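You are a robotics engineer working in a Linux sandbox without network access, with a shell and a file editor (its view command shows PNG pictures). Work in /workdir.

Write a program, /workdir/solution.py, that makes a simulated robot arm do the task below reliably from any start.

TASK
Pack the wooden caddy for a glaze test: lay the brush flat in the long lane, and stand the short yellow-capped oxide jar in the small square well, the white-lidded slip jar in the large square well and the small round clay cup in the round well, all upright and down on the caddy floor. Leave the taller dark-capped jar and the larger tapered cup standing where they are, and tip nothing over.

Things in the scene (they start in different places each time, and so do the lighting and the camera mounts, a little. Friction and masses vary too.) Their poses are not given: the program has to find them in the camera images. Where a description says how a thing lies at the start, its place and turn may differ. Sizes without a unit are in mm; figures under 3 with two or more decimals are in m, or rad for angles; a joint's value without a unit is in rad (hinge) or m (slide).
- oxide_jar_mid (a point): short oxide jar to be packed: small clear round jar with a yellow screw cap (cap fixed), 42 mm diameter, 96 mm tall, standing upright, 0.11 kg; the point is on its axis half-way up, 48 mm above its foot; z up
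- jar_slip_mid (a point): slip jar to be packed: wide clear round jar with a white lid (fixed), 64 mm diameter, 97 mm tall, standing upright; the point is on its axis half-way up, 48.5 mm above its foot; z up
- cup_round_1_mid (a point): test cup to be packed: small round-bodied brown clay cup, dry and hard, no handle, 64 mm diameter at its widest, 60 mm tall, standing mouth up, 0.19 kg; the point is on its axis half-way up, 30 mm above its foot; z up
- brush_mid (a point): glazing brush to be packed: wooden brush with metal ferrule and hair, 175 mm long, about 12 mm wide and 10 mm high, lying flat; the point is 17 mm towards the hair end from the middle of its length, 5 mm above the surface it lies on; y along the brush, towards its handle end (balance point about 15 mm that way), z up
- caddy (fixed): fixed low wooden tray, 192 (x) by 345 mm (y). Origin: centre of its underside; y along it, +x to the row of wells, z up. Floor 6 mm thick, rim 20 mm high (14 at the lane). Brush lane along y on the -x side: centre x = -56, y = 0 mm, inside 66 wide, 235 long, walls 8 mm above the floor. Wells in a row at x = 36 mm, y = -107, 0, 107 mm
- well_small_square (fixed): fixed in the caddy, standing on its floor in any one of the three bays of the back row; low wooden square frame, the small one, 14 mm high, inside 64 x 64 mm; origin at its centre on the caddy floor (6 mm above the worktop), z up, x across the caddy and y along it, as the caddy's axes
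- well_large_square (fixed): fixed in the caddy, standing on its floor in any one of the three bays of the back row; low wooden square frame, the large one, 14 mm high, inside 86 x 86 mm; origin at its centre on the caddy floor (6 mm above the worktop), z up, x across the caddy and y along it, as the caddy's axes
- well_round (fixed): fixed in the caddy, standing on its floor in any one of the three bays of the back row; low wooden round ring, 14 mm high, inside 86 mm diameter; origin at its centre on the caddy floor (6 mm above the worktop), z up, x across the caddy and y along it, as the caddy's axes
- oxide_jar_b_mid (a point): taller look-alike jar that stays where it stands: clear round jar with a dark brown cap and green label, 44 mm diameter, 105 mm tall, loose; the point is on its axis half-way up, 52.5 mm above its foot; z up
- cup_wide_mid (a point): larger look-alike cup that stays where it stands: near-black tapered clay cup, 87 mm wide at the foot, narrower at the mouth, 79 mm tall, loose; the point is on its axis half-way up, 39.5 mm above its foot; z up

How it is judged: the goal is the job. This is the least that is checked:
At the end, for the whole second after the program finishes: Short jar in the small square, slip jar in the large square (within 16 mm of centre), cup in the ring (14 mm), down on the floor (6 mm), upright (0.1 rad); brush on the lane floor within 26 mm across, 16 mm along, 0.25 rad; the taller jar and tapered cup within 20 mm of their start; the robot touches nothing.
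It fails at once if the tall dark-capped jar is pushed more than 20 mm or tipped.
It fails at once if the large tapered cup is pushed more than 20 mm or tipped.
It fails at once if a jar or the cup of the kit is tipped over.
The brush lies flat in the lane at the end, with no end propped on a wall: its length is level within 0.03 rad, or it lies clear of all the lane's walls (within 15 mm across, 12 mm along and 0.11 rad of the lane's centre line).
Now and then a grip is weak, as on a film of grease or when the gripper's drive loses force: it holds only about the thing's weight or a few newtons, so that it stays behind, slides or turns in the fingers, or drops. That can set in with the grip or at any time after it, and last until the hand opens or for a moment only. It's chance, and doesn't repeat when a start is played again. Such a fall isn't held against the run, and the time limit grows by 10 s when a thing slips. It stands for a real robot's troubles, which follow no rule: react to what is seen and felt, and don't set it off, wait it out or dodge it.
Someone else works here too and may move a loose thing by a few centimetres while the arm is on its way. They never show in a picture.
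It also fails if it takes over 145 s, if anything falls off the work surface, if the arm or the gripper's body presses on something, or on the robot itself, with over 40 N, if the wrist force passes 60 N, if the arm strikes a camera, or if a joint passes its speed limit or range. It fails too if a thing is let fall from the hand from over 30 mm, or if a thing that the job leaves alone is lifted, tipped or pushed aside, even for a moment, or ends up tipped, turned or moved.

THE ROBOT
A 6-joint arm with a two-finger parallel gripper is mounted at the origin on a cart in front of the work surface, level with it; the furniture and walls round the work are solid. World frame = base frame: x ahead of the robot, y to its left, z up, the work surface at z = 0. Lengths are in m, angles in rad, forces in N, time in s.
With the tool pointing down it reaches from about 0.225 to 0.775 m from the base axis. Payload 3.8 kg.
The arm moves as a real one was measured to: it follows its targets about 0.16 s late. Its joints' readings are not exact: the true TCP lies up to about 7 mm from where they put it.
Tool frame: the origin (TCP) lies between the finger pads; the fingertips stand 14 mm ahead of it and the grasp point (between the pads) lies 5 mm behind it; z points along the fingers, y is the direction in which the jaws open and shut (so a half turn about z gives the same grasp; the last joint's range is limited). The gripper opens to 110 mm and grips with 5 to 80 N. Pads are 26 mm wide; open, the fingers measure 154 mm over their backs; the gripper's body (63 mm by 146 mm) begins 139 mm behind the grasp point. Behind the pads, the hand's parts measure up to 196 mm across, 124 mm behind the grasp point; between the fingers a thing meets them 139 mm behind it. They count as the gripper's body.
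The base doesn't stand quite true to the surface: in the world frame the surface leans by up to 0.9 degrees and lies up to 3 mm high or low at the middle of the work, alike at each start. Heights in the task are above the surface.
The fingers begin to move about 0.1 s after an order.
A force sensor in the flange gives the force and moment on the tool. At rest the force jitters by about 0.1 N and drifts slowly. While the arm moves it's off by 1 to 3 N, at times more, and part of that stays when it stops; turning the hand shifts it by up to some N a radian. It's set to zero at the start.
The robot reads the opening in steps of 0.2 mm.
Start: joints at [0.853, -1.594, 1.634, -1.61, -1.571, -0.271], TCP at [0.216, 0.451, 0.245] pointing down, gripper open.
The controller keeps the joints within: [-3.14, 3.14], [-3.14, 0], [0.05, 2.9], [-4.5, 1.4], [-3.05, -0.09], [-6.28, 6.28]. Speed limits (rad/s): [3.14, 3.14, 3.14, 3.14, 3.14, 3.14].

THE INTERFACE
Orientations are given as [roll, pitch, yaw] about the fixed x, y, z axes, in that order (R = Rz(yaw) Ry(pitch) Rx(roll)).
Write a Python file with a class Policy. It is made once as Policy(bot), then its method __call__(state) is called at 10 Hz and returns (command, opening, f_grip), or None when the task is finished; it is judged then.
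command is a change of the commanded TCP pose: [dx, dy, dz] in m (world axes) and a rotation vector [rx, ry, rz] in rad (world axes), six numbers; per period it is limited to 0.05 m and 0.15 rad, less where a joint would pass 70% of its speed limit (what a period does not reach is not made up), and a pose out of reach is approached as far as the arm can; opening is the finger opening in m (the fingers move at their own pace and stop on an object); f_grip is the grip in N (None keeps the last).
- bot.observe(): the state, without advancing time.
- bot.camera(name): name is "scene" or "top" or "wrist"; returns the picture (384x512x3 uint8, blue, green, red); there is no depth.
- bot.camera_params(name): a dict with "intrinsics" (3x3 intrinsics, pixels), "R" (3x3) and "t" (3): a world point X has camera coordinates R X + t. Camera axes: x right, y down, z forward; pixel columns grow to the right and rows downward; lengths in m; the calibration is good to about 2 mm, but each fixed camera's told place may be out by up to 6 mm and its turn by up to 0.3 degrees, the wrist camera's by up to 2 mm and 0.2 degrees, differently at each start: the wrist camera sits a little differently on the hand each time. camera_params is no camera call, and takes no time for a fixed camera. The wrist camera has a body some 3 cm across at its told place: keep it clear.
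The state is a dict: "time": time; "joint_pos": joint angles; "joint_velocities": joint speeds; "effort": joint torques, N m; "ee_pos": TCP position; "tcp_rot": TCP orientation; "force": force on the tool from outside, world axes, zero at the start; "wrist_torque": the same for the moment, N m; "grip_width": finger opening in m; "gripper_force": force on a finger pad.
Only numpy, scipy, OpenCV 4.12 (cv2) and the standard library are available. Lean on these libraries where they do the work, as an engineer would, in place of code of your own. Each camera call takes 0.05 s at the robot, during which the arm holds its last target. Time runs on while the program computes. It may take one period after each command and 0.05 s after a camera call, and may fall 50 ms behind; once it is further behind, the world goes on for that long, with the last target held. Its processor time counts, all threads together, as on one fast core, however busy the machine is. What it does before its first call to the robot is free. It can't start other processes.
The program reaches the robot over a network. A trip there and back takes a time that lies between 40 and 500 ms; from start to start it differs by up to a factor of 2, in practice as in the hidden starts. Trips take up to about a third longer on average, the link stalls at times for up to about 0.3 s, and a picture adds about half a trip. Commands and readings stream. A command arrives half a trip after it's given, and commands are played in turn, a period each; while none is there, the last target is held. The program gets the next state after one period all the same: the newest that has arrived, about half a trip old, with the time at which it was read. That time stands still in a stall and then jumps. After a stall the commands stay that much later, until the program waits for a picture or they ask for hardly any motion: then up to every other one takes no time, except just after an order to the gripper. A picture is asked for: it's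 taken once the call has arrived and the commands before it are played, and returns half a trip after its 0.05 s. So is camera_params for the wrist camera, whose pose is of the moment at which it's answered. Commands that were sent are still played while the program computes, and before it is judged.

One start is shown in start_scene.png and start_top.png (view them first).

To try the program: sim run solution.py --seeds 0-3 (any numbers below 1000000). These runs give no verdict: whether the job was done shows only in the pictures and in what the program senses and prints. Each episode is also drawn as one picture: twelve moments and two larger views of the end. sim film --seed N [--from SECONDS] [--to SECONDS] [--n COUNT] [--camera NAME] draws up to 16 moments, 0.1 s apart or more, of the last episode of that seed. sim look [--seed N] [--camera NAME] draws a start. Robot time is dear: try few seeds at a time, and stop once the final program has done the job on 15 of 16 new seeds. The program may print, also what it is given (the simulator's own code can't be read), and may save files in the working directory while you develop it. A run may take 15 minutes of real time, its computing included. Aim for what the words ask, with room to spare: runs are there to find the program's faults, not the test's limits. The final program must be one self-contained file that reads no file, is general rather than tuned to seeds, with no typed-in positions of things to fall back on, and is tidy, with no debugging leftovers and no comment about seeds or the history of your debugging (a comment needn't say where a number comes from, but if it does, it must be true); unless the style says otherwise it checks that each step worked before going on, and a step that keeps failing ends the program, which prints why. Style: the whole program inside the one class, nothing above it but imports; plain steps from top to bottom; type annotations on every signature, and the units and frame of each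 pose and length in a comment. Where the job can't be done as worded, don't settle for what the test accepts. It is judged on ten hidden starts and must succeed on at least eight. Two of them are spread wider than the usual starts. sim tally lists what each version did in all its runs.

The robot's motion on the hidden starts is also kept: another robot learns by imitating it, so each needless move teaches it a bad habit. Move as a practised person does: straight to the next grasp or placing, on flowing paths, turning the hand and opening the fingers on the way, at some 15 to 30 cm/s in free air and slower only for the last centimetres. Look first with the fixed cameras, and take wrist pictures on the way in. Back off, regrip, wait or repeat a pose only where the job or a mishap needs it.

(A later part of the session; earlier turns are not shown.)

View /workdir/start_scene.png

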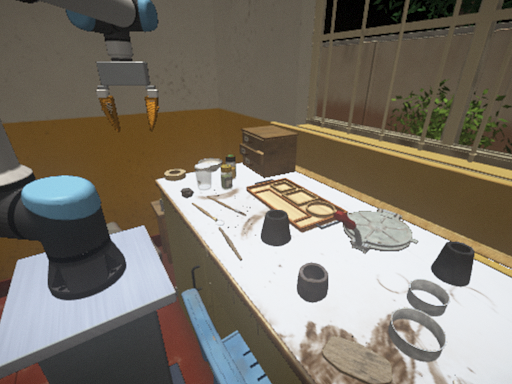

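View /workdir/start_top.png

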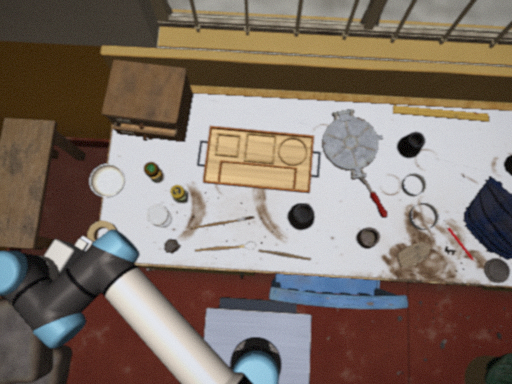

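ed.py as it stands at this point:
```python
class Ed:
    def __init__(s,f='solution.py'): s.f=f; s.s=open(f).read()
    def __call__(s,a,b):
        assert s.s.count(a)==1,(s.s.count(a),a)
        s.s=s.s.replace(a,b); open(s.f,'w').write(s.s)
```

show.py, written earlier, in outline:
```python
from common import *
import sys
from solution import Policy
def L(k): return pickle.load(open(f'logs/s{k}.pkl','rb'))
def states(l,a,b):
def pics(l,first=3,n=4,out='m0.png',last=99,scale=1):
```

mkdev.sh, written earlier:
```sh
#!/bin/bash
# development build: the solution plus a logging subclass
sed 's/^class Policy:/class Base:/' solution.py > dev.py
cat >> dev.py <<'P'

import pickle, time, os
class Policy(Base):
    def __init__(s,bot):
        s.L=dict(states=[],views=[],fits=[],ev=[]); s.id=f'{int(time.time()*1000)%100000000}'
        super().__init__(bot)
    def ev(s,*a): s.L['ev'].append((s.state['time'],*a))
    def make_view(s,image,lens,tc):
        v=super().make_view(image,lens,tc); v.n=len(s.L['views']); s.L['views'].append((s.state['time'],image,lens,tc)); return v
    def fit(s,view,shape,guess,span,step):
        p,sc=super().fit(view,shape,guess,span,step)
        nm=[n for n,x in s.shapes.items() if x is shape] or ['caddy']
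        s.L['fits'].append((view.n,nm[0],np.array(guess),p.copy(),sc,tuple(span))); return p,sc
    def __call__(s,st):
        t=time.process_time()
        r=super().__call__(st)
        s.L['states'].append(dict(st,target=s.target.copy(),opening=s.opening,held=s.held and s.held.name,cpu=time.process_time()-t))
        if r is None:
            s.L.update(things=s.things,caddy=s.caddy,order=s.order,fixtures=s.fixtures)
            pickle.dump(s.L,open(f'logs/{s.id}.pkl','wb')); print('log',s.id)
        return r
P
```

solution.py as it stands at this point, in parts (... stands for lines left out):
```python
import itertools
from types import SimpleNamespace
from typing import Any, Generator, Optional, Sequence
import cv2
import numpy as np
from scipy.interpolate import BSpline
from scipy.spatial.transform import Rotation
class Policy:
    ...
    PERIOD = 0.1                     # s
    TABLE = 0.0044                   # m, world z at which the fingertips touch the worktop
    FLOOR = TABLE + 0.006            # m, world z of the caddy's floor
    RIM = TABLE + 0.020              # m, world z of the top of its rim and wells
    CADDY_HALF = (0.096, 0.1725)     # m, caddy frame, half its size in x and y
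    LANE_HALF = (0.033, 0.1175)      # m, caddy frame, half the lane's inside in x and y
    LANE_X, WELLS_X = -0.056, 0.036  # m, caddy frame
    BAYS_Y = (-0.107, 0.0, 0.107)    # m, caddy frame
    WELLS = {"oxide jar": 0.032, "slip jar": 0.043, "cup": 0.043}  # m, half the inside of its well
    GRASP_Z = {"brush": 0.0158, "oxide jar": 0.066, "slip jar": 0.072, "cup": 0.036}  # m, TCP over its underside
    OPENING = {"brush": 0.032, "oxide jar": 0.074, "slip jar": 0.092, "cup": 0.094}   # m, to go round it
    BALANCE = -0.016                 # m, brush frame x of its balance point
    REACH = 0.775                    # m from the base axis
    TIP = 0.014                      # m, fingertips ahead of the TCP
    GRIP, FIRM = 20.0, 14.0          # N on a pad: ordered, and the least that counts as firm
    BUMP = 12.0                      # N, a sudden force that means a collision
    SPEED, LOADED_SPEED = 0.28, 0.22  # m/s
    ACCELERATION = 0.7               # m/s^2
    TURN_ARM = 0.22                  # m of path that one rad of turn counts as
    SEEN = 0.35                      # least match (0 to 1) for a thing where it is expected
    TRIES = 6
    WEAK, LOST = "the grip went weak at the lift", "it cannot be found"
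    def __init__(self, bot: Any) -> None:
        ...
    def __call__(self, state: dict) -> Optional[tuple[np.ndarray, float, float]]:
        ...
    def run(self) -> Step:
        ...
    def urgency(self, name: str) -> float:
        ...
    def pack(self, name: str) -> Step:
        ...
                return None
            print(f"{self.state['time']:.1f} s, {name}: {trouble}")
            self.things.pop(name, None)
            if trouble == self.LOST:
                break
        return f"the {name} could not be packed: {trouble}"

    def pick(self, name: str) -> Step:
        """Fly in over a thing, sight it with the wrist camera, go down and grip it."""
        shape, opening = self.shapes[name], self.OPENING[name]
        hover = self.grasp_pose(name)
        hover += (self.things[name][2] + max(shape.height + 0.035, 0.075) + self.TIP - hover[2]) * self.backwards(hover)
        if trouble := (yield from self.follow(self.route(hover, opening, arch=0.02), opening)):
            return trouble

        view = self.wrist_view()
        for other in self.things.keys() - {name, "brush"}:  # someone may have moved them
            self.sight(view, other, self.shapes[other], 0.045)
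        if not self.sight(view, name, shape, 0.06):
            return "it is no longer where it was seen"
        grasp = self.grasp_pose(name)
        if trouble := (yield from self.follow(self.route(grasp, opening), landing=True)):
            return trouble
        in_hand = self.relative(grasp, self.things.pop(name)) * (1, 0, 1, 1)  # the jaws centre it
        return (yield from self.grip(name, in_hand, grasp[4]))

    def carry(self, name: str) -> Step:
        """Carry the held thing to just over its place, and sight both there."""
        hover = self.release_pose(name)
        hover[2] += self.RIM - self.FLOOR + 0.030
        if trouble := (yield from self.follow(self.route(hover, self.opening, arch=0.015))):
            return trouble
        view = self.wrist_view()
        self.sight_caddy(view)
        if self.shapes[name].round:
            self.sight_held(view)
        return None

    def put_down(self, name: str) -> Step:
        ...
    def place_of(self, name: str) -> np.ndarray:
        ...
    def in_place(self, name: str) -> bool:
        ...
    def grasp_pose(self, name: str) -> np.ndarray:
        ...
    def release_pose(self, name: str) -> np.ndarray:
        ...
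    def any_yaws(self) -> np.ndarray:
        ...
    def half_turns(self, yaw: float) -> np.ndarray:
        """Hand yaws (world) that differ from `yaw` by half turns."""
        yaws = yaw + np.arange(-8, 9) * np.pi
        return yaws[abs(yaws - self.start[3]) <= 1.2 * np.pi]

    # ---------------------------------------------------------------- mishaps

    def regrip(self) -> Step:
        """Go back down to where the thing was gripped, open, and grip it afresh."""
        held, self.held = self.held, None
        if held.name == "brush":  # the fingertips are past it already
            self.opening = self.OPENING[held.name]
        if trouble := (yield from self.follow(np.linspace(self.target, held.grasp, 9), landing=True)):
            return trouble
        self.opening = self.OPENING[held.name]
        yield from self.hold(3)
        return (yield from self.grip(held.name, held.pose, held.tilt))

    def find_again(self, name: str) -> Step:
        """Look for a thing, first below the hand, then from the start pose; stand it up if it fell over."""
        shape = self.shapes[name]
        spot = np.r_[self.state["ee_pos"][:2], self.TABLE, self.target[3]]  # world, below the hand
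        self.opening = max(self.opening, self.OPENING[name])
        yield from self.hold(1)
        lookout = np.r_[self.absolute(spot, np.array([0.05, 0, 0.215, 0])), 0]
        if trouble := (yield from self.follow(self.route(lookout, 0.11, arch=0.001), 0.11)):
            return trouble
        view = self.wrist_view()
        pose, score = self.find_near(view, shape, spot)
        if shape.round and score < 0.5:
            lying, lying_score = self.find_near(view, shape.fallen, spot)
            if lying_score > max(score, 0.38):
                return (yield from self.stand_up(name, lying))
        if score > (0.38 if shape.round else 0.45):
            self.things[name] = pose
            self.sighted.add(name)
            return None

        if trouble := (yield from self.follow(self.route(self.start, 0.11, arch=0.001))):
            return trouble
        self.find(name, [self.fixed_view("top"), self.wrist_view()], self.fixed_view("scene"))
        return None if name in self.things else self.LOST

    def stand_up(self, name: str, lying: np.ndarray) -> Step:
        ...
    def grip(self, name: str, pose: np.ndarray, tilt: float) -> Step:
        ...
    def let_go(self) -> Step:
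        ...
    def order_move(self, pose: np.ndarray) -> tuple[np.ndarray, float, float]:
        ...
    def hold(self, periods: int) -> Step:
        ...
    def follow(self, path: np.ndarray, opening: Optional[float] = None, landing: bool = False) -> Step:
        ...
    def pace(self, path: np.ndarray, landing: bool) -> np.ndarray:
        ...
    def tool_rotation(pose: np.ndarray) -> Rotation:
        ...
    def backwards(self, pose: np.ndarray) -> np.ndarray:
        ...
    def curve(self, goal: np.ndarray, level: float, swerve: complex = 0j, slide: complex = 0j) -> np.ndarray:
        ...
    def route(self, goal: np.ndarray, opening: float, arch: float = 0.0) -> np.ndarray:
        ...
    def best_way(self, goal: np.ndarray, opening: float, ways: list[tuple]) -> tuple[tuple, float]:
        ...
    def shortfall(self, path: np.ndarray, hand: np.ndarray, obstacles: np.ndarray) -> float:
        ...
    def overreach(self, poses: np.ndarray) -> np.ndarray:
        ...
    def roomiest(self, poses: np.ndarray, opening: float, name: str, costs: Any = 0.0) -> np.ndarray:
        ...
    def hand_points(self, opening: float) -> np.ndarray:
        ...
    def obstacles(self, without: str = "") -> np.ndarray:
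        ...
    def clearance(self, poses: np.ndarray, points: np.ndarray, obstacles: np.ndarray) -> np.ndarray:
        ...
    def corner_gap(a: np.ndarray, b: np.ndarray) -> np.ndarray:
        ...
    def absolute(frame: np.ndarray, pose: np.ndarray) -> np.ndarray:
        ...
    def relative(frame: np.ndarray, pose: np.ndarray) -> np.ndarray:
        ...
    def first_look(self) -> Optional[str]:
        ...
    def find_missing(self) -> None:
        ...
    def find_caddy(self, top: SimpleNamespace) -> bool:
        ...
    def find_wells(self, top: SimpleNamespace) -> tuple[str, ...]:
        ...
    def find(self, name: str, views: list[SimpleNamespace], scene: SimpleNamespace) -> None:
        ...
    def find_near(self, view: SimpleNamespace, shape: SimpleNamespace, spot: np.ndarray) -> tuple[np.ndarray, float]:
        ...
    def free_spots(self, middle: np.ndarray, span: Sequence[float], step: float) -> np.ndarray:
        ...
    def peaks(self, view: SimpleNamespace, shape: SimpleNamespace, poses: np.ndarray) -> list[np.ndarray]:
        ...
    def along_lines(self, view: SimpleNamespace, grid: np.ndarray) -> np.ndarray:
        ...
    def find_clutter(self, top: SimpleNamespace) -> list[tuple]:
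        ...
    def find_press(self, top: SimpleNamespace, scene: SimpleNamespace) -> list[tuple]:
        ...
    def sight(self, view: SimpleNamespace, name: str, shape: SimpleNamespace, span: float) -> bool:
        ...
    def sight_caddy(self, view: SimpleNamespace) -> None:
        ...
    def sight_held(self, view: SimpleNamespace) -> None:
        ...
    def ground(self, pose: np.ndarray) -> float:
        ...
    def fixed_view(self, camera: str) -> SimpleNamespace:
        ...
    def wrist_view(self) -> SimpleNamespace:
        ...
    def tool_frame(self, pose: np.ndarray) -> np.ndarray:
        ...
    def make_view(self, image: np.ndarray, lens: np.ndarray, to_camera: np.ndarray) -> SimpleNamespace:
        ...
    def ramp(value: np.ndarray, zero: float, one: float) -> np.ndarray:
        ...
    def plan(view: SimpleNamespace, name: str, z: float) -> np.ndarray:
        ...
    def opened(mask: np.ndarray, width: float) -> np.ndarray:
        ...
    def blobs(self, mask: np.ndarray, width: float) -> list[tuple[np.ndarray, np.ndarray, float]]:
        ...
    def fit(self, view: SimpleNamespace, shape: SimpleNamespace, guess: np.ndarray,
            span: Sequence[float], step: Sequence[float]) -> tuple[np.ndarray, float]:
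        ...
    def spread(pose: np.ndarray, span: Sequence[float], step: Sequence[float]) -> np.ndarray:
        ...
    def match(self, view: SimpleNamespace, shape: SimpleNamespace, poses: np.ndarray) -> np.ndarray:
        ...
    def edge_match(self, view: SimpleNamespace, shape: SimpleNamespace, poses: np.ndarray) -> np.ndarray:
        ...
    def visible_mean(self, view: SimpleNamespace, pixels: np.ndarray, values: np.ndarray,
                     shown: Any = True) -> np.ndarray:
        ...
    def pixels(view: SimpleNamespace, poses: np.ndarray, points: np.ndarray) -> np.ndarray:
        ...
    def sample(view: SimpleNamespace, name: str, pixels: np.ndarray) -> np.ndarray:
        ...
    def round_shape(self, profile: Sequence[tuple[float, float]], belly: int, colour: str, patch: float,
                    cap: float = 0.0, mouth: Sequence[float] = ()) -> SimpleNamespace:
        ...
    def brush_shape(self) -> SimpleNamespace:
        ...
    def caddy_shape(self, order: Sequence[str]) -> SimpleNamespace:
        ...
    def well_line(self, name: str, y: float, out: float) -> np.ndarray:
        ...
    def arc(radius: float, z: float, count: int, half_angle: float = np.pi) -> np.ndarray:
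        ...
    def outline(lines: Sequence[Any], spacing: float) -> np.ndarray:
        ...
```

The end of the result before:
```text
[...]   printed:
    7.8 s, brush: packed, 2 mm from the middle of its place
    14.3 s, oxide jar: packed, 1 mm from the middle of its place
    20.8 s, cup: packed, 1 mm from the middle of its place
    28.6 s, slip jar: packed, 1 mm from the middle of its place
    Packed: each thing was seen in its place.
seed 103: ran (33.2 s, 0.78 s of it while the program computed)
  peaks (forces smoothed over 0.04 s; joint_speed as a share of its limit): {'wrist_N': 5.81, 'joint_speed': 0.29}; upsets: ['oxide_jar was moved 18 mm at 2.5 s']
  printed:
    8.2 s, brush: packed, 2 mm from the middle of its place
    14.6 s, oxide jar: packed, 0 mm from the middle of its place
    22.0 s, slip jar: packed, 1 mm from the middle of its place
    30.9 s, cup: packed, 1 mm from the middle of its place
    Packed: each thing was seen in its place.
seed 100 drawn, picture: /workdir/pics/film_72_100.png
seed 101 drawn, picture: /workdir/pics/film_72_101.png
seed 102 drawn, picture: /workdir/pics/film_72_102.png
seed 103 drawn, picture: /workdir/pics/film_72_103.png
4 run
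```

```bash
cd /workdir && cat > ends.py <<'E'
import cv2,sys,glob,os,numpy as np
I=[]
for k in eval(sys.argv[1]):
    f=max(glob.glob(f'pics/film_*_{k}.png'),key=os.path.getmtime);im=cv2.imread(f)
    c=np.hstack([im[675:],cv2.resize(im[450:675,900:],(600,450),interpolation=cv2.INTER_CUBIC)])
    I.append(cv2.putText(c,str(k),(5,50),0,1,(0,255,255),2))
cv2.imwrite('m0.png',np.vstack(I))
E
python3 ends.py 'range(100,104)'
```

View /workdir/m0.png

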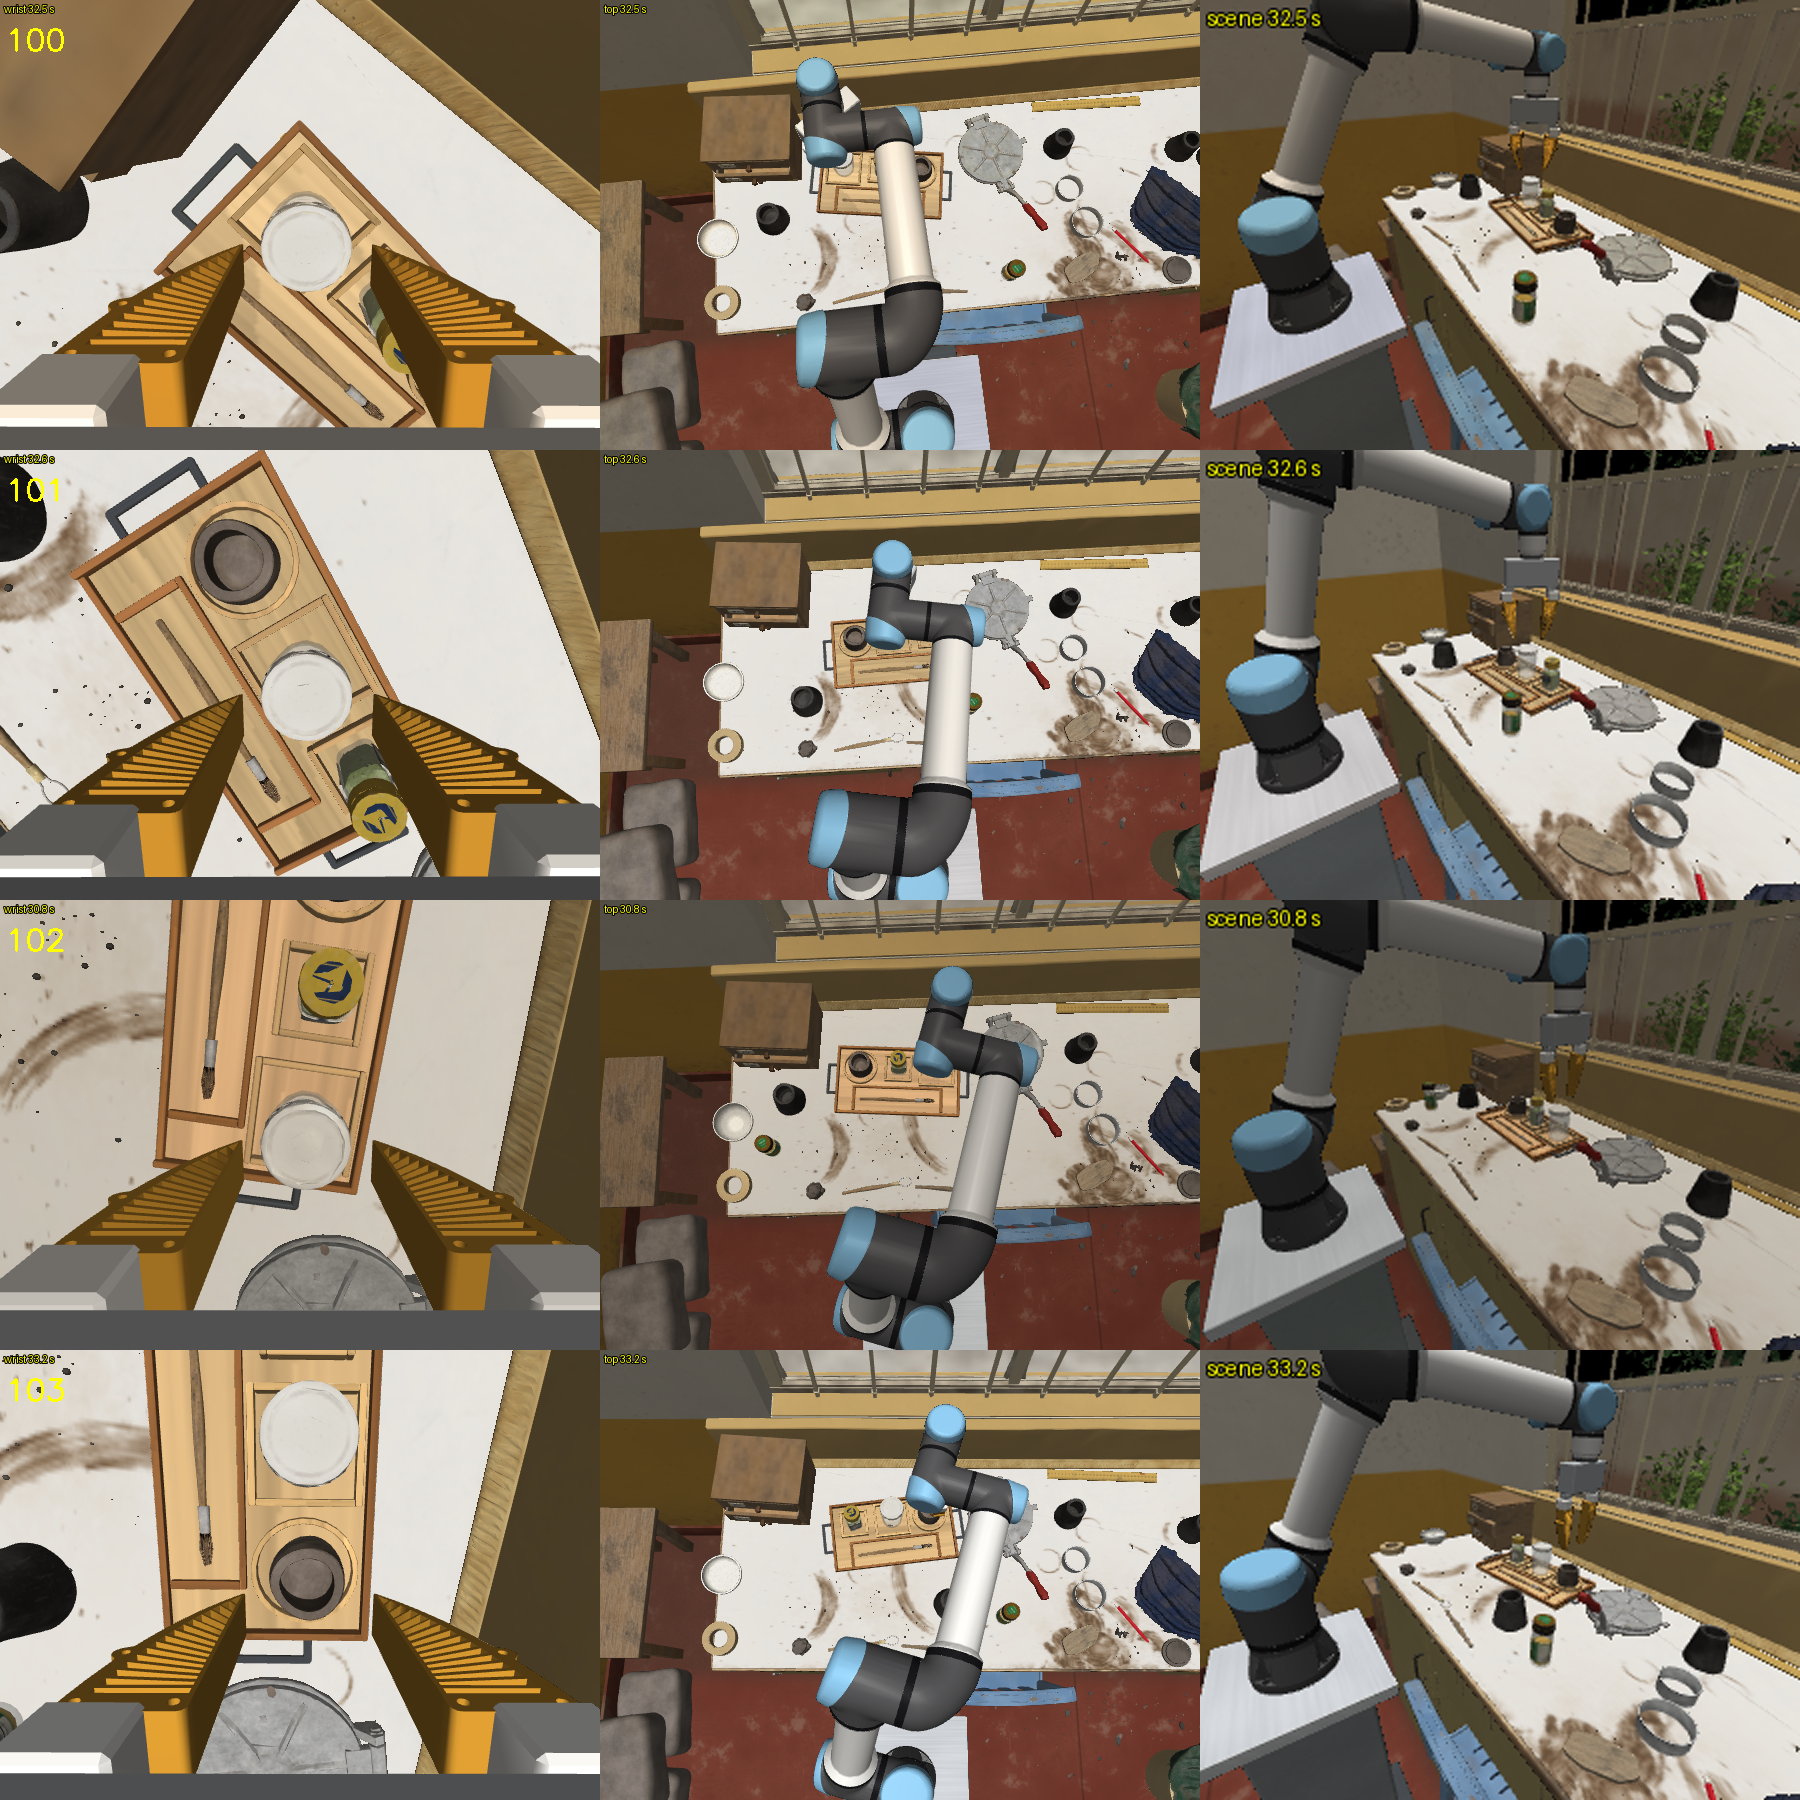

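```bash
cd /workdir && sim run solution.py --seeds 104-107 && python3 ends.py 'range(104,108)'
```

View /workdir/m0.png

```text
seed 104: ran (30.7 s, 0.78 s of it while the program computed)
  peaks (forces smoothed over 0.04 s; joint_speed as a share of its limit): {'wrist_N': 4.6, 'joint_speed': 0.32}
  printed:
    7.5 s, brush: packed, 5 mm from the middle of its place
    14.4 s, oxide jar: packed, 1 mm from the middle of its place
    21.0 s, slip jar: packed, 1 mm from the middle of its place
    28.4 s, cup: packed, 1 mm from the middle of its place
    Packed: each thing was seen in its place.
seed 105: ran (45.58 s, 0.73 s of it while the program computed)
  peaks (forces smoothed over 0.04 s; joint_speed as a share of its limit): {'wrist_N': 31.07, 'joint_speed': 0.36}; upsets: ['oxide_jar was moved 29 mm at 4.3 s']
  printed:
    5.5 s, brush: the grip went weak at the lift
    7.7 s, brush: the fingers closed to 0 mm, which is not its width
    15.2 s, brush: packed, 1 mm from the middle of its place
    19.2 s, cup: it slipped from the fingers
    26.6 s, cup: packed, 2 mm from the middle of its place
    34.3 s, slip jar: packed, 1 mm from the middle of its place
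    43.3 s, oxide jar: packed, 1 mm from the middle of its place
    Packed: each thing was seen in its place.
seed 106: ran (32.12 s, 0.76 s of it while the program computed)
  peaks (forces smoothed over 0.04 s; joint_speed as a share of its limit): {'wrist_N': 5.28, 'joint_speed': 0.32}
  printed:
    8.2 s, brush: packed, 1 mm from the middle of its place
    14.7 s, oxide jar: packed, 0 mm from the middle of its place
    21.6 s, cup: packed, 1 mm from the middle of its place
    29.9 s, slip jar: packed, 1 mm from the middle of its place
    Packed: each thing was seen in its place.
seed 107: ran (32.32 s, 0.62 s of it while the program computed)
  peaks (forces smoothed over 0.04 s; joint_speed as a share of its limit): {'wrist_N': 4.65, 'joint_speed': 0.4}
  printed:
    7.8 s, brush: packed, 1 mm from the middle of its place
    15.0 s, oxide jar: packed, 1 mm from the middle of its place
    22.1 s, slip jar: packed, 1 mm from the middle of its place
    29.9 s, cup: packed, 0 mm from the middle of its place
    Packed: each thing was seen in its place.
seed 104 drawn, picture: /workdir/pics/film_76_104.png
seed 105 drawn, picture: /workdir/pics/film_76_105.png
seed 106 drawn, picture: /workdir/pics/film_76_106.png
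seed 107 drawn, picture: /workdir/pics/film_76_107.png
4 run
```

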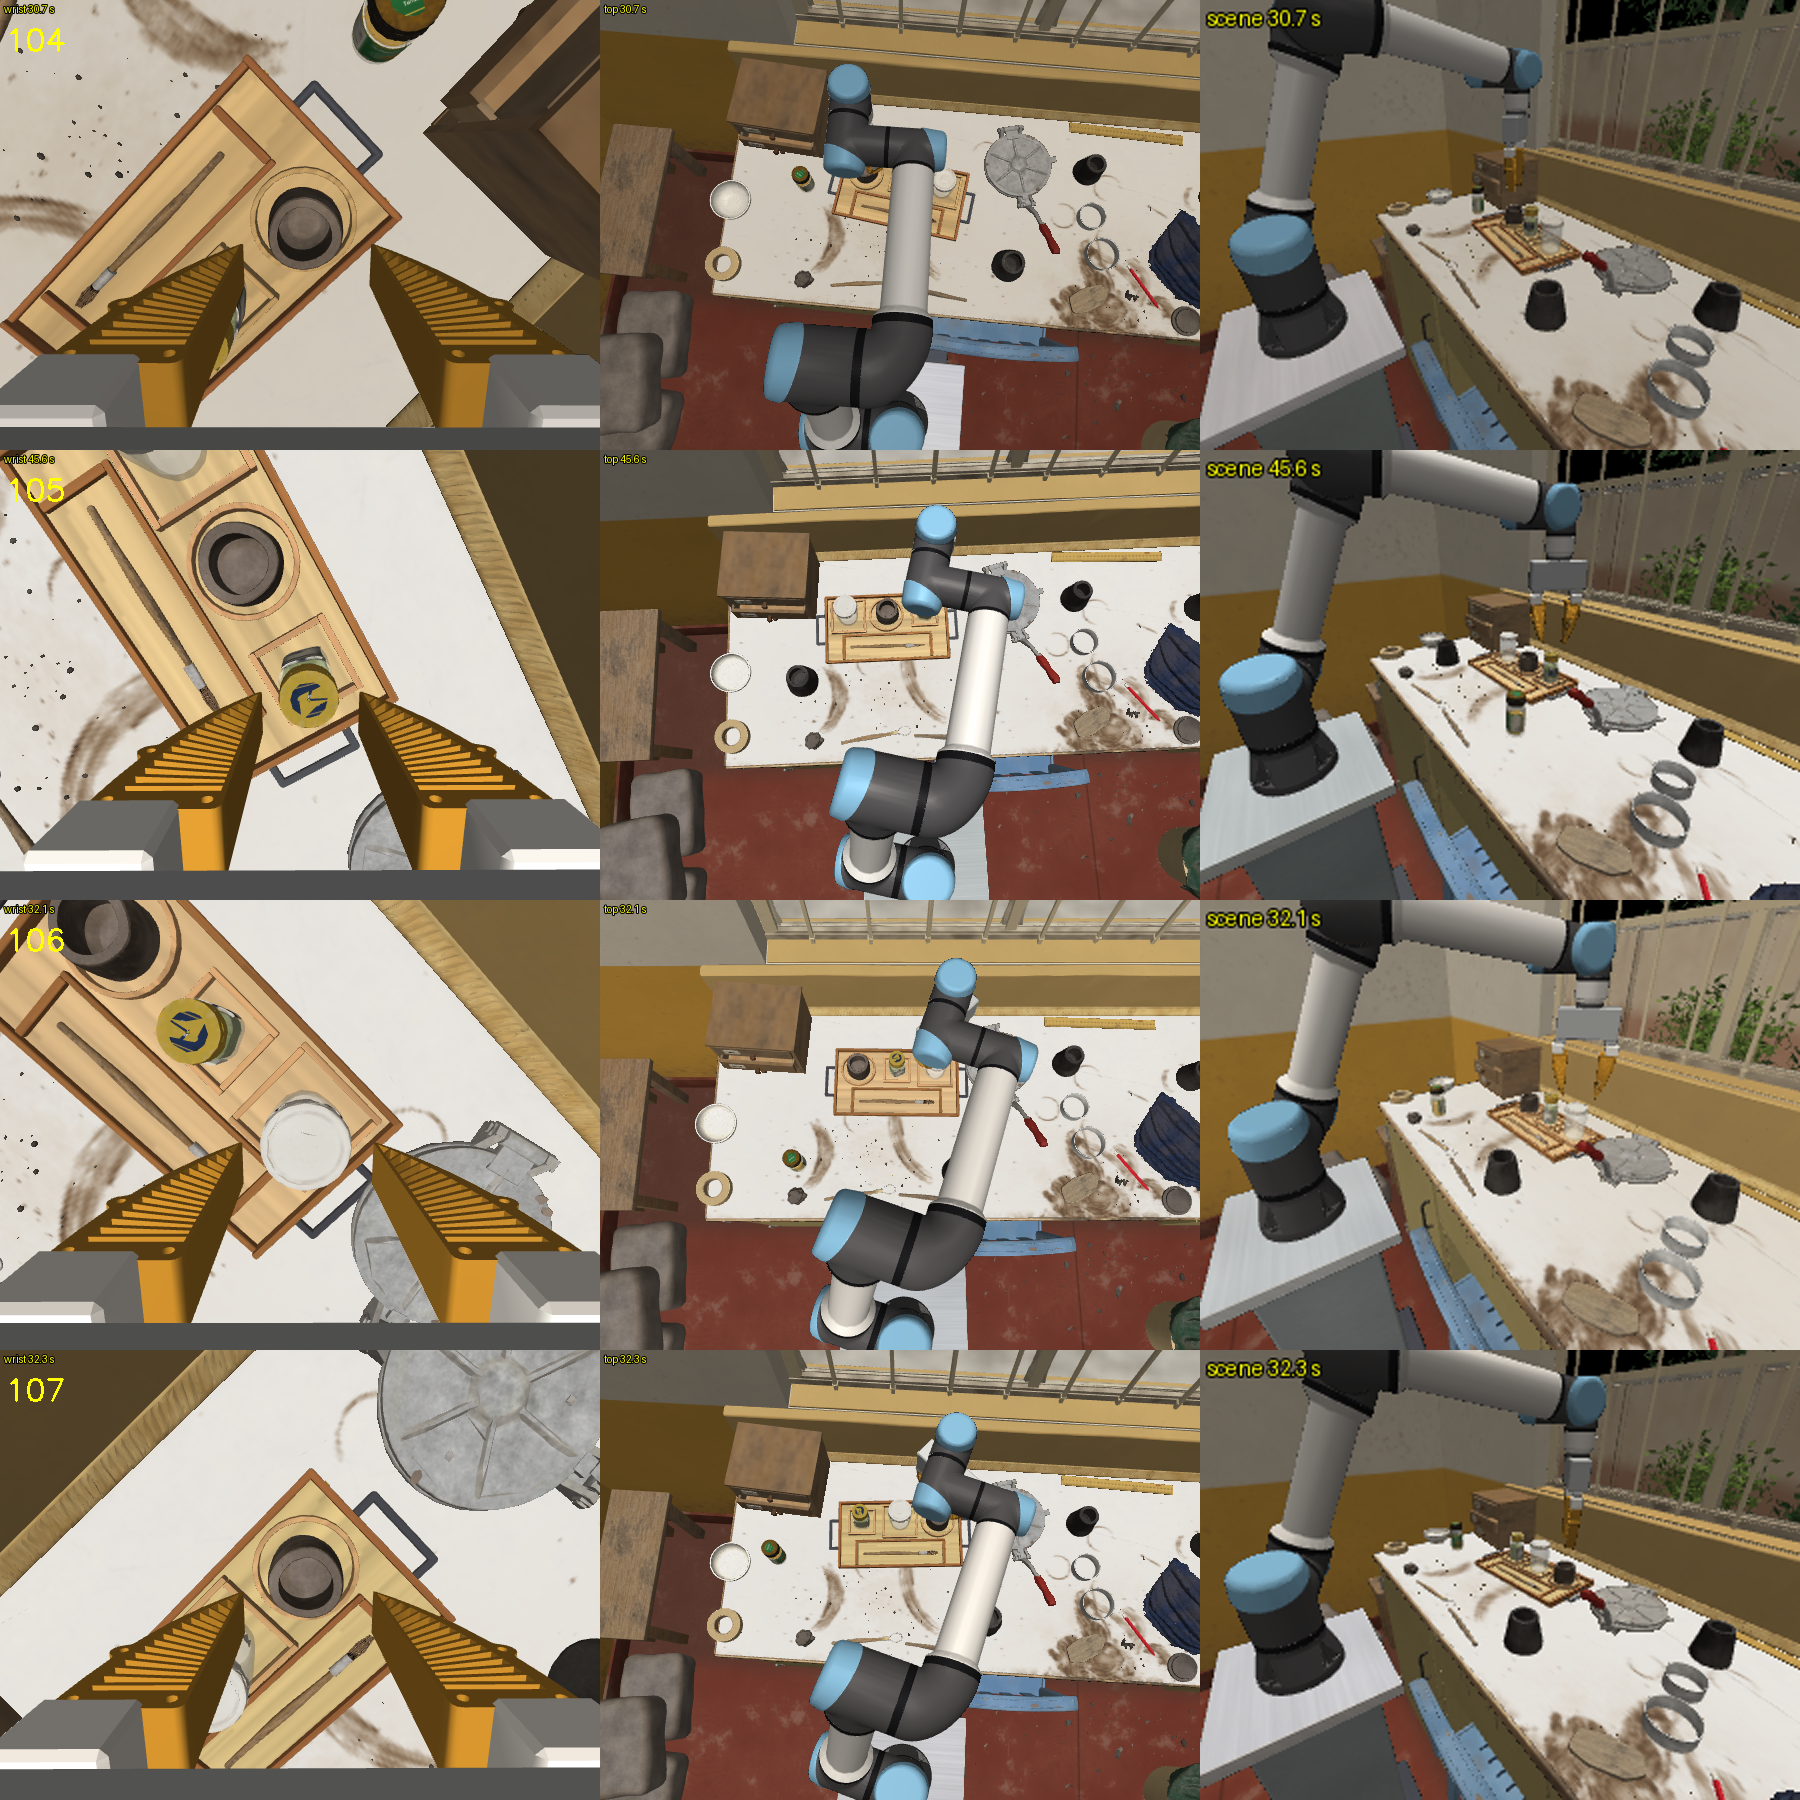

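```bash
cd /workdir && sim film --seed 105 --from 5.0 --to 8.0 --n 16 --camera wrist | tee f.log; cp $(grep -o '/workdir/pics/[a-z_0-9]*.png' f.log | tail -1) m1.png
```

View /workdir/m1.png

```text
picture: /workdir/pics/part_3_105.png
```

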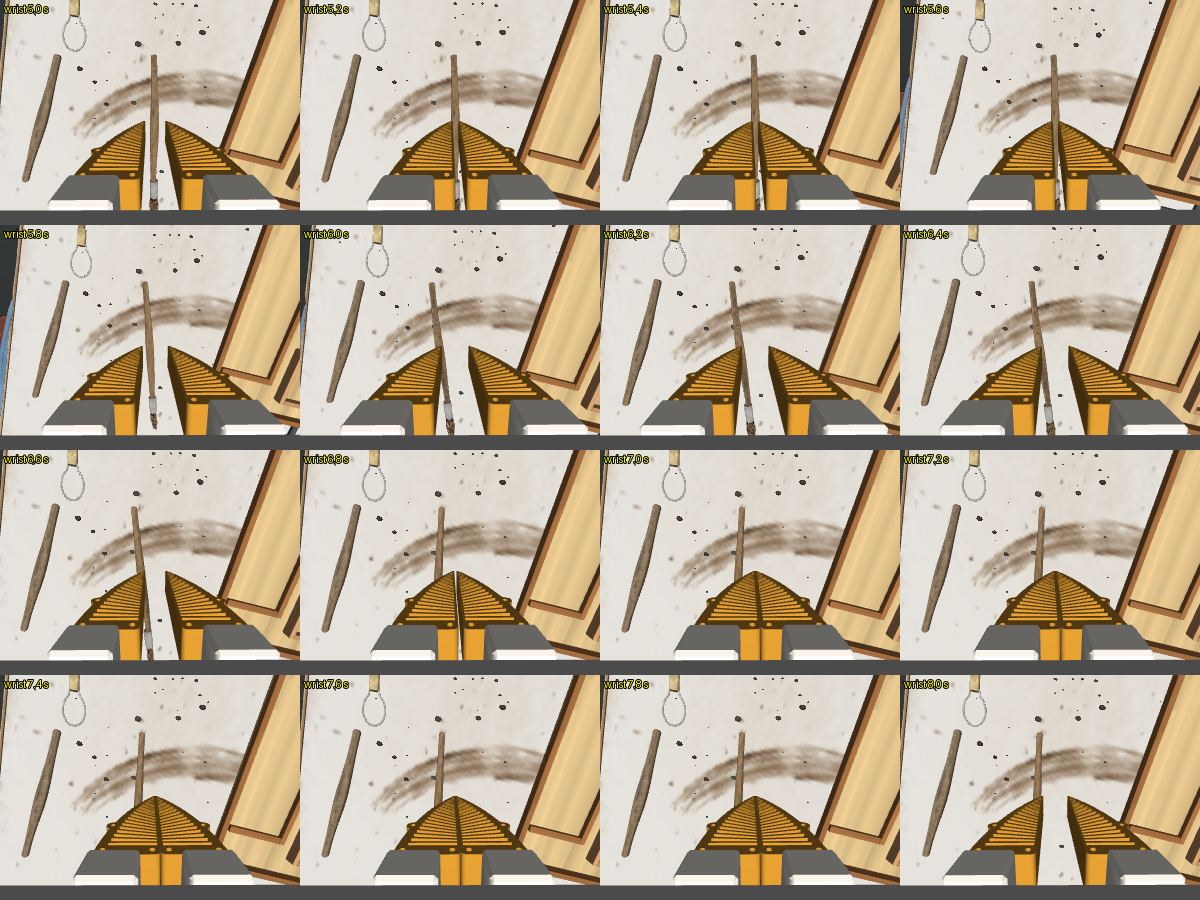

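```bash
cd /workdir && export OMP_NUM_THREADS=1 OPENBLAS_NUM_THREADS=1 && python3 - <<'E'
from ed import Ed
rep=Ed();s=rep.s
a=s.index('    def pick(');b=s.index('    def carry(')
rep(s[a:b],'''    def pick(self, name: str) -> Step:
        """Fly in over a thing, turning the hand and opening the fingers on the way, and close in on it."""
        shape, opening = self.shapes[name], self.OPENING[name]
        hover = self.grasp_pose(name)
        height = self.things[name][2] + max(shape.height + 0.035, 0.075) + self.TIP  # m, world
        hover += (height - hover[2]) * self.backwards(hover)
        if trouble := (yield from self.follow(self.route(hover, opening, arch=0.02), opening)):
            return trouble
        return (yield from self.close_in(name, shape))

    def close_in(self, name: str, shape: SimpleNamespace) -> Step:
        """Sight a thing (by `shape`) with the wrist camera, go down and grip it."""
        view = self.wrist_view()
        for other in self.things.keys() - {name, "brush"}:  # someone may have moved them
            self.sight(view, other, self.shapes[other], 0.045)
        if not self.sight(view, name, shape, 0.06):
            return "it is no longer where it was seen"
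        grasp = self.grasp_pose(name)
        if trouble := (yield from self.follow(self.route(grasp, self.opening), landing=True)):
            return trouble
        in_hand = self.relative(grasp, self.things.pop(name)) * (1, 0, 1, 1)  # the jaws centre it
        return (yield from self.grip(name, in_hand, grasp[4]))

''')
s=rep.s
a=s.index('    def regrip(');b=s.index('    def find_again(')
rep(s[a:b],'''    def regrip(self) -> Step:
        """Go back down to where the thing was gripped, open, and grip it afresh."""
        held, self.held = self.held, None
        short = 0.012 * (held.name == "brush")  # m: it may have stayed behind, under the fingertips
        if trouble := (yield from self.follow(np.linspace(self.target, held.grasp + (0, 0, short, 0, 0), 9), landing=True)):
            return trouble
        yield from self.hold(1)
        self.opening = self.OPENING[held.name]
        yield from self.hold(3)
        self.things[held.name] = self.absolute(held.grasp, held.pose)
        return (yield from self.close_in(held.name, self.shapes[held.name].close_up))

''')
rep('''        short = 0.012 * (held.name == "brush")  # m: it may have stayed behind, under the fingertips
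        if trouble := (yield from self.follow(np.linspace(self.target, held.grasp + (0, 0, short, 0, 0), 9), landing=True)):
''','''        low = held.grasp.copy()
        if held.name == "brush":  # it may have stayed behind, under the fingertips
            low[2] += 0.012
        if trouble := (yield from self.follow(np.linspace(self.target, low, 9), landing=True)):
''')
E
./mkdev.sh; sed 's/^class Policy(Base):/class Log(Base):/' dev.py > weak.py; cat >> weak.py <<'P'

class Policy(Log):
    """pretends once for each thing that the pad force reads low just after the lift begins"""
    done=()
    def __call__(s,st):
        if s.held and s.held.name not in s.done and s.target[2]-s.held.grasp[2]>.010:
            s.done+=(s.held.name,); st=dict(st,gripper_force=2.0)
        return super().__call__(st)
P
sim run weak.py --seeds 105-105 | tee run.log; mv logs/$(awk '/^ +log /{print $2}' run.log).pkl logs/sw105.pkl; sim run weak.py --seeds 18-18 | tee run.log; mv logs/$(awk '/^ +log /{print $2}' run.log).pkl logs/sw18.pkl; sim tally | tail -4
python3 -c "
from show import *
l=L('w105');states(l,5.0,8.2);states(l,14.5,18);print([(f[1],round(f[4],2),np.round((f[3]-f[2])*1e3)) for k in ('w105','w18') for f in L(k)['fits'] if f[5][0]==.06])"
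```

```text
seed 105: ran (42.45 s, 0.81 s of it while the program computed)
  peaks (forces smoothed over 0.04 s; joint_speed as a share of its limit): {'wrist_N': 4.54, 'joint_speed': 0.36}; upsets: ['oxide_jar was moved 29 mm at 4.3 s']
  printed:
    5.4 s, brush: the grip went weak at the lift
    10.4 s, brush: packed, 3 mm from the middle of its place
    14.4 s, cup: the grip went weak at the lift
    19.2 s, cup: packed, 0 mm from the middle of its place
    23.9 s, slip jar: the grip went weak at the lift
    29.4 s, slip jar: packed, 1 mm from the middle of its place
    34.5 s, oxide jar: the grip went weak at the lift
    40.2 s, oxide jar: packed, 1 mm from the middle of its place
    Packed: each thing was seen in its place.
    log 27217527
seed 105 drawn, picture: /workdir/pics/film_77_105.png
1 run
seed 18: ran (40.13 s, 1.01 s of it while the program computed)
  peaks (forces smoothed over 0.04 s; joint_speed as a share of its limit): {'wrist_N': 4.66, 'joint_speed': 0.41}; upsets: ['oxide_jar was moved 35 mm at 2.5 s']
  printed:
    5.1 s, brush: the grip went weak at the lift
    9.8 s, brush: packed, 1 mm from the middle of its place
    13.7 s, oxide jar: the grip went weak at the lift
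    18.9 s, oxide jar: packed, 2 mm from the middle of its place
    28.6 s, slip jar: packed, 2 mm from the middle of its place
    32.7 s, cup: the grip went weak at the lift
    37.8 s, cup: packed, 0 mm from the middle of its place
    Packed: each thing was seen in its place.
    log 27264973
seed 18 drawn, picture: /workdir/pics/film_78_18.png
1 run
version 18, drop.py: 2 runs, on seeds 22-23; peak wrist force 6 N, highest fall 46 mm, largest shift of a thing to be left alone 0 mm
version 19, solution.py: 8 runs, on seeds 100-107; peak wrist force 31 N, highest fall 15 mm, largest shift of a thing to be left alone 0 mm
version 20, weak.py: 2 runs, on seeds 18,105; peak wrist force 5 N, highest fall 5 mm, largest shift of a thing to be left alone 0 mm
The program as it stands hasn't run.
5.03 pos [462.7 -43.8  21. ] tgt [462.8 -43.8  20.2] -1.30 w 26.3 o 0 gf 0.0 F [-3.8 -0.5  0.1] None 0.00
5.12 pos [462.7 -43.8  20.4] tgt [462.8 -43.8  20.2] -1.30 w 15.1 o 0 gf 0.0 F [-3.6 -0.3  0.1] None 0.00
5.22 pos [462.8 -43.8  20.3] tgt [462.8 -43.8  23.8] -1.30 w 7.2 o 0 gf 20.0 F [-4.  -0.5  1.4] brush 0.00
5.32 pos [462.8 -43.8  20.3] tgt [462.8 -43.8  33.9] -1.30 w 7.2 o 0 gf 20.0 F [-4.  -0.5  2. ] brush 0.00
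5.42 pos [462.7 -43.8  21. ] tgt [462.8 -43.8  33. ] -1.30 w 6.7 o 0 gf 2.0 F [-4.5 -1.  -0.1] None 0.00
5.53 pos [462.6 -43.7  25.4] tgt [462.8 -43.8  32.2] -1.30 w 7.2 o 0 gf 7.7 F [-4.2 -1.2 -0.4] None 0.00
5.62 pos [462.9 -43.9  30.7] tgt [462.8 -43.8  32.2] -1.30 w 7.2 o 0 gf 7.7 F [-3.7 -0.5 -0. ] None 0.00
5.72 pos [462.9 -43.8  32.2] tgt [462.8 -43.8  32.2] -1.30 w 7.2 o 32 gf 7.7 F [-4.   0.1 -0.3] None 0.00
5.83 pos [462.8 -43.8  32.2] tgt [462.8 -43.8  32.2] -1.30 w 7.2 o 32 gf 7.7 F [-4.1 -0.4 -0.4] None 0.00
5.92 pos [462.8 -43.8  32.2] tgt [462.8 -43.8  32.2] -1.30 w 11.9 o 32 gf 0.0 F [-3.9 -0.4 -0.3] None 0.00
6.03 pos [462.8 -43.8  32.2] tgt [462.8 -43.8  35.4] -1.30 w 29.2 o 32 gf 0.0 F [-3.9 -0.4 -0.2] None 0.05
6.33 pos [462.8 -43.8  32.2] tgt [462.6 -43.9  43.5] -1.30 w 32.0 o 32 gf 0.0 F [-3.8 -0.5 -0.4] None 0.00
6.42 pos [462.7 -43.8  33.2] tgt [458.7 -45.3  47.2] -1.27 w 32.0 o 32 gf 0.0 F [-3.7  0.  -0.5] None 0.00
6.53 pos [462.6 -43.8  36.7] tgt [454.  -47.   44.6] -1.24 w 32.0 o 32 gf 0.0 F [-3.6 -1.2 -1. ] None 0.00
6.62 pos [461.6 -44.3  42. ] tgt [453.5 -47.1  34.8] -1.24 w 32.0 o 32 gf 0.0 F [-3.7 -1.4  0.3] None 0.00
6.72 pos [458.6 -45.4  44.7] tgt [453.5 -47.1  28. ] -1.24 w 32.0 o 32 gf 0.0 F [-4.1 -0.5  1.4] None 0.00
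6.83 pos [455.8 -46.5  42.3] tgt [453.5 -47.1  23.6] -1.24 w 32.0 o 32 gf 0.0 F [-4.  -1.6  1.3] None 0.00
6.92 pos [454.3 -47.   35.7] tgt [453.5 -47.1  21.9] -1.24 w 32.0 o 32 gf 0.0 F [-3.9 -0.9  0.3] None 0.00
7.02 pos [453.7 -47.1  30. ] tgt [453.5 -47.1  20.2] -1.24 w 32.0 o 32 gf 0.0 F [-3.6  0.   0.1] None 0.00
7.12 pos [453.6 -47.2  25.5] tgt [453.5 -47.1  20.2] -1.24 w 32.0 o 20 gf 0.0 F [-4.4 -1.4  0.3] None 0.00
7.22 pos [453.5 -47.1  22.5] tgt [453.5 -47.1  20.2] -1.24 w 32.0 o 8 gf 0.0 F [-4.6 -1.3  0.3] None 0.00
7.33 pos [453.4 -47.1  21. ] tgt [453.5 -47.1  20.2] -1.24 w 26.3 o 0 gf 0.0 F [-4.1 -1.   0.1] None 0.00
7.42 pos [453.5 -47.1  20.4] tgt [453.5 -47.1  20.2] -1.24 w 15.1 o 0 gf 0.0 F [-4.1 -1.2  0.2] None 0.00
7.53 pos [453.5 -47.1  20.3] tgt [453.5 -47.1  23.7] -1.24 w 5.2 o 0 gf 20.4 F [-4.2 -1.1  0.6] brush 0.00
7.62 pos [453.5 -47.1  20.2] tgt [453.5 -47.1  33.2] -1.24 w 4.9 o 0 gf 20.0 F [-4.3 -0.9  0.7] brush 0.00
7.72 pos [453.4 -47.1  20.9] tgt [453.6 -47.   49.3] -1.24 w 4.9 o 0 gf 20.0 F [-4.1 -1.2 -0.6] brush 0.00
7.83 pos [453.3 -47.1  25.2] tgt [454.8 -45.6  68. ] -1.24 w 4.9 o 0 gf 20.0 F [-4.8 -0.3 -1.6] brush 0.00
7.92 pos [453.4 -47.   34.4] tgt [459.4 -40.7  79.1] -1.25 w 4.9 o 0 gf 20.0 F [-3.  -0.5 -0.4] brush 0.00
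8.02 pos [453.9 -46.8  46.7] tgt [469.3 -29.8  83.5] -1.28 w 4.9 o 0 gf 20.0 F [-3.  -0.8 -0.1] brush 0.00
8.12 pos [455.6 -45.3  62. ] tgt [482.4 -15.5  85.4] -1.31 w 4.9 o 0 gf 20.0 F [-4.2 -1.8  0.1] brush 0.00
14.59 pos [402.4 156.5  50.2] tgt [402.3 156.5  43.4] -1.56 w 59.5 o 0 gf 19.9 F [-3.1  0.  -0.8] None 0.00
14.68 pos [402.4 156.5  50.5] tgt [402.3 156.5  41.7] -1.56 w 59.5 o 0 gf 19.9 F [-3.4  0.1 -0.8] None 0.00
14.78 pos [402.3 156.5  47.7] tgt [402.3 156.5  40.4] -1.56 w 59.5 o 0 gf 19.9 F [-2.2  0.3 -1.2] None 0.00
14.89 pos [402.1 156.5  44.4] tgt [402.3 156.5  40.4] -1.56 w 59.5 o 0 gf 19.9 F [-2.7 -0.4 -1.4] None 0.00
14.99 pos [402.1 156.5  42.2] tgt [402.3 156.5  40.4] -1.56 w 59.5 o 94 gf 19.9 F [-2.   0.2 -1.6] None 0.00
15.09 pos [402.1 156.5  40.9] tgt [402.3 156.5  40.4] -1.56 w 59.5 o 94 gf 19.9 F [-2.4  0.5 -1.8] None 0.00
15.19 pos [402.1 156.5  40.5] tgt [402.3 156.5  40.4] -1.56 w 64.3 o 94 gf 0.0 F [-2.3  0.3 -0.1] None 0.00
15.29 pos [402.2 156.5  40.4] tgt [403.3 157.   40.4] -1.56 w 88.9 o 94 gf 0.0 F [-1.8  0.5  0.1] None 0.03
15.53 pos [402.2 156.5  40.4] tgt [403.3 157.   40.4] -1.56 w 93.9 o 82 gf 0.0 F [-2.4  0.1  0.5] None 0.00
15.63 pos [402.5 156.6  40.4] tgt [403.3 157.   40.4] -1.56 w 93.9 o 70 gf 0.0 F [-2.2  0.6  0. ] None 0.00
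15.73 pos [403.  156.9  40.4] tgt [403.3 157.   40.4] -1.56 w 88.3 o 58 gf 0.0 F [-2.8  0.3  0.3] None 0.00
15.82 pos [403.2 157.   40.4] tgt [403.3 157.   40.4] -1.56 w 79.9 o 46 gf 0.0 F [-2.7 -0.2  0.3] None 0.00
15.93 pos [403.2 157.   40.4] tgt [403.3 157.   40.4] -1.56 w 66.6 o 0 gf 0.0 F [-2.6  0.   0.2] None 0.00
16.03 pos [403.2 157.   40.4] tgt [403.3 157.   44. ] -1.56 w 59.5 o 0 gf 19.9 F [-2.6  0.1  0. ] cup 0.01
16.13 pos [403.2 157.   40.4] tgt [403.3 157.   54.1] -1.56 w 59.5 o 0 gf 19.9 F [-2.7  0.1  0.3] cup 0.00
16.23 pos [403.1 157.   40.9] tgt [403.7 156.9  71.1] -1.56 w 59.5 o 0 gf 19.9 F [-2.9 -0.1 -1.5] cup 0.00
16.33 pos [403. 157.  45.] tgt [406.6 156.1  89.4] -1.56 w 59.5 o 0 gf 19.9 F [-2.6  0.4 -2.8] cup 0.00
16.43 pos [403.1 156.9  54.2] tgt [415.8 153.5  99.3] -1.56 w 59.5 o 0 gf 19.9 F [-3.   0.1 -2.5] cup 0.00
16.53 pos [404.2 156.7  68.7] tgt [433.6 148.5 103.4] -1.56 w 59.5 o 0 gf 19.9 F [-2.4  1.3 -2.4] cup 0.00
16.63 pos [408.1 155.8  84.1] tgt [454.5 142.6 105.1] -1.56 w 59.5 o 0 gf 19.9 F [-4.   0.3 -2.7] cup 0.00
16.73 pos [417.  153.4  95. ] tgt [475.4 136.7 105.9] -1.56 w 59.5 o 0 gf 19.9 F [-3.1  1.7 -1.5] cup 0.00
16.83 pos [432.2 149.2 101.1] tgt [496.3 130.8 106.3] -1.56 w 59.5 o 0 gf 19.9 F [-3.   0.3 -1.2] cup 0.00
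16.93 pos [451.  143.9 104.2] tgt [517.2 124.9 106.4] -1.56 w 59.5 o 0 gf 19.9 F [-3.   0.3 -0.7] cup 0.00
17.03 pos [471.2 138.1 105.6] tgt [538.1 119.1 106.4] -1.56 w 59.5 o 0 gf 19.9 F [-2.9  0.7 -0.8] cup 0.00
17.13 pos [492.  132.3 106.3] tgt [559.  113.2 106.4] -1.56 w 59.5 o 0 gf 19.9 F [-2.9 -0.3 -1.9] cup 0.00
17.23 pos [512.8 126.4 106.5] tgt [580.  107.3 106.4] -1.56 w 59.5 o 0 gf 19.9 F [-1.6 -0.4 -2.1] cup 0.00
17.33 pos [533.7 120.5 106.6] tgt [600.9 101.4 106.3] -1.56 w 59.5 o 0 gf 19.9 F [-2.   0.8 -3.3] cup 0.00
17.43 pos [554.7 114.6 106.6] tgt [621.8  95.5 106.2] -1.56 w 59.5 o 0 gf 19.9 F [-2.5  0.9 -1.3] cup 0.00
17.53 pos [575.6 108.7 106.6] tgt [642.7  89.6 105.9] -1.56 w 59.5 o 0 gf 19.9 F [-2.5  0.2 -0.9] cup 0.00
17.63 pos [596.6 102.8 106.5] tgt [662.2  84.2 105.1] -1.56 w 59.5 o 0 gf 19.9 F [-2.5  0.4 -2. ] cup 0.00
17.73 pos [617.5  96.9 106.4] tgt [675.1  80.5 102.6] -1.56 w 59.5 o 0 gf 19.9 F [-2.4  0.5 -0.9] cup 0.00
17.83 pos [638.2  91.1 106. ] tgt [678.7  79.5  95. ] -1.56 w 59.5 o 0 gf 19.9 F [-3.1 -0.2 -1.6] cup 0.00
17.93 pos [656.6  85.8 104.9] tgt [678.7  79.5  91.4] -1.56 w 59.5 o 0 gf 19.9 F [-1.2 -0.2 -2.2] cup 0.00
[('brush', 0.69, array([ 2., -5.,  0.,  7.])), ('brush', 0.66, array([-8., -3.,  0., 67.])), ('cup', 0.57, array([0., 1., 0., 0.])), ('cup', 0.58, array([1., 1., 0., 0.])), ('slip jar', 0.56, array([-3.,  1.,  0.,  0.])), ('slip jar', 0.63, array([ 2., -1.,  0.,  0.])), ('oxide jar', 0.71, array([20., 10.,  0.,  0.])), ('oxide jar', 0.68, array([ 1., -1.,  0.,  0.])), ('brush', 0.58, array([ 3., -1.,  0.,  7.])), ('brush', 0.62, array([-11.,   0.,   0., -60.])), ('oxide jar', 0.71, array([26., 22.,  0.,  0.])), ('oxide jar', 0.67, array([-0., -1.,  0.,  0.])), ('slip jar', 0.39, array([-2., -2.,  0.,  0.])), ('cup', 0.6, array([-1.,  1.,  0.,  0.])), ('cup', 0.59, array([0., 0., 0., 0.]))]
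```

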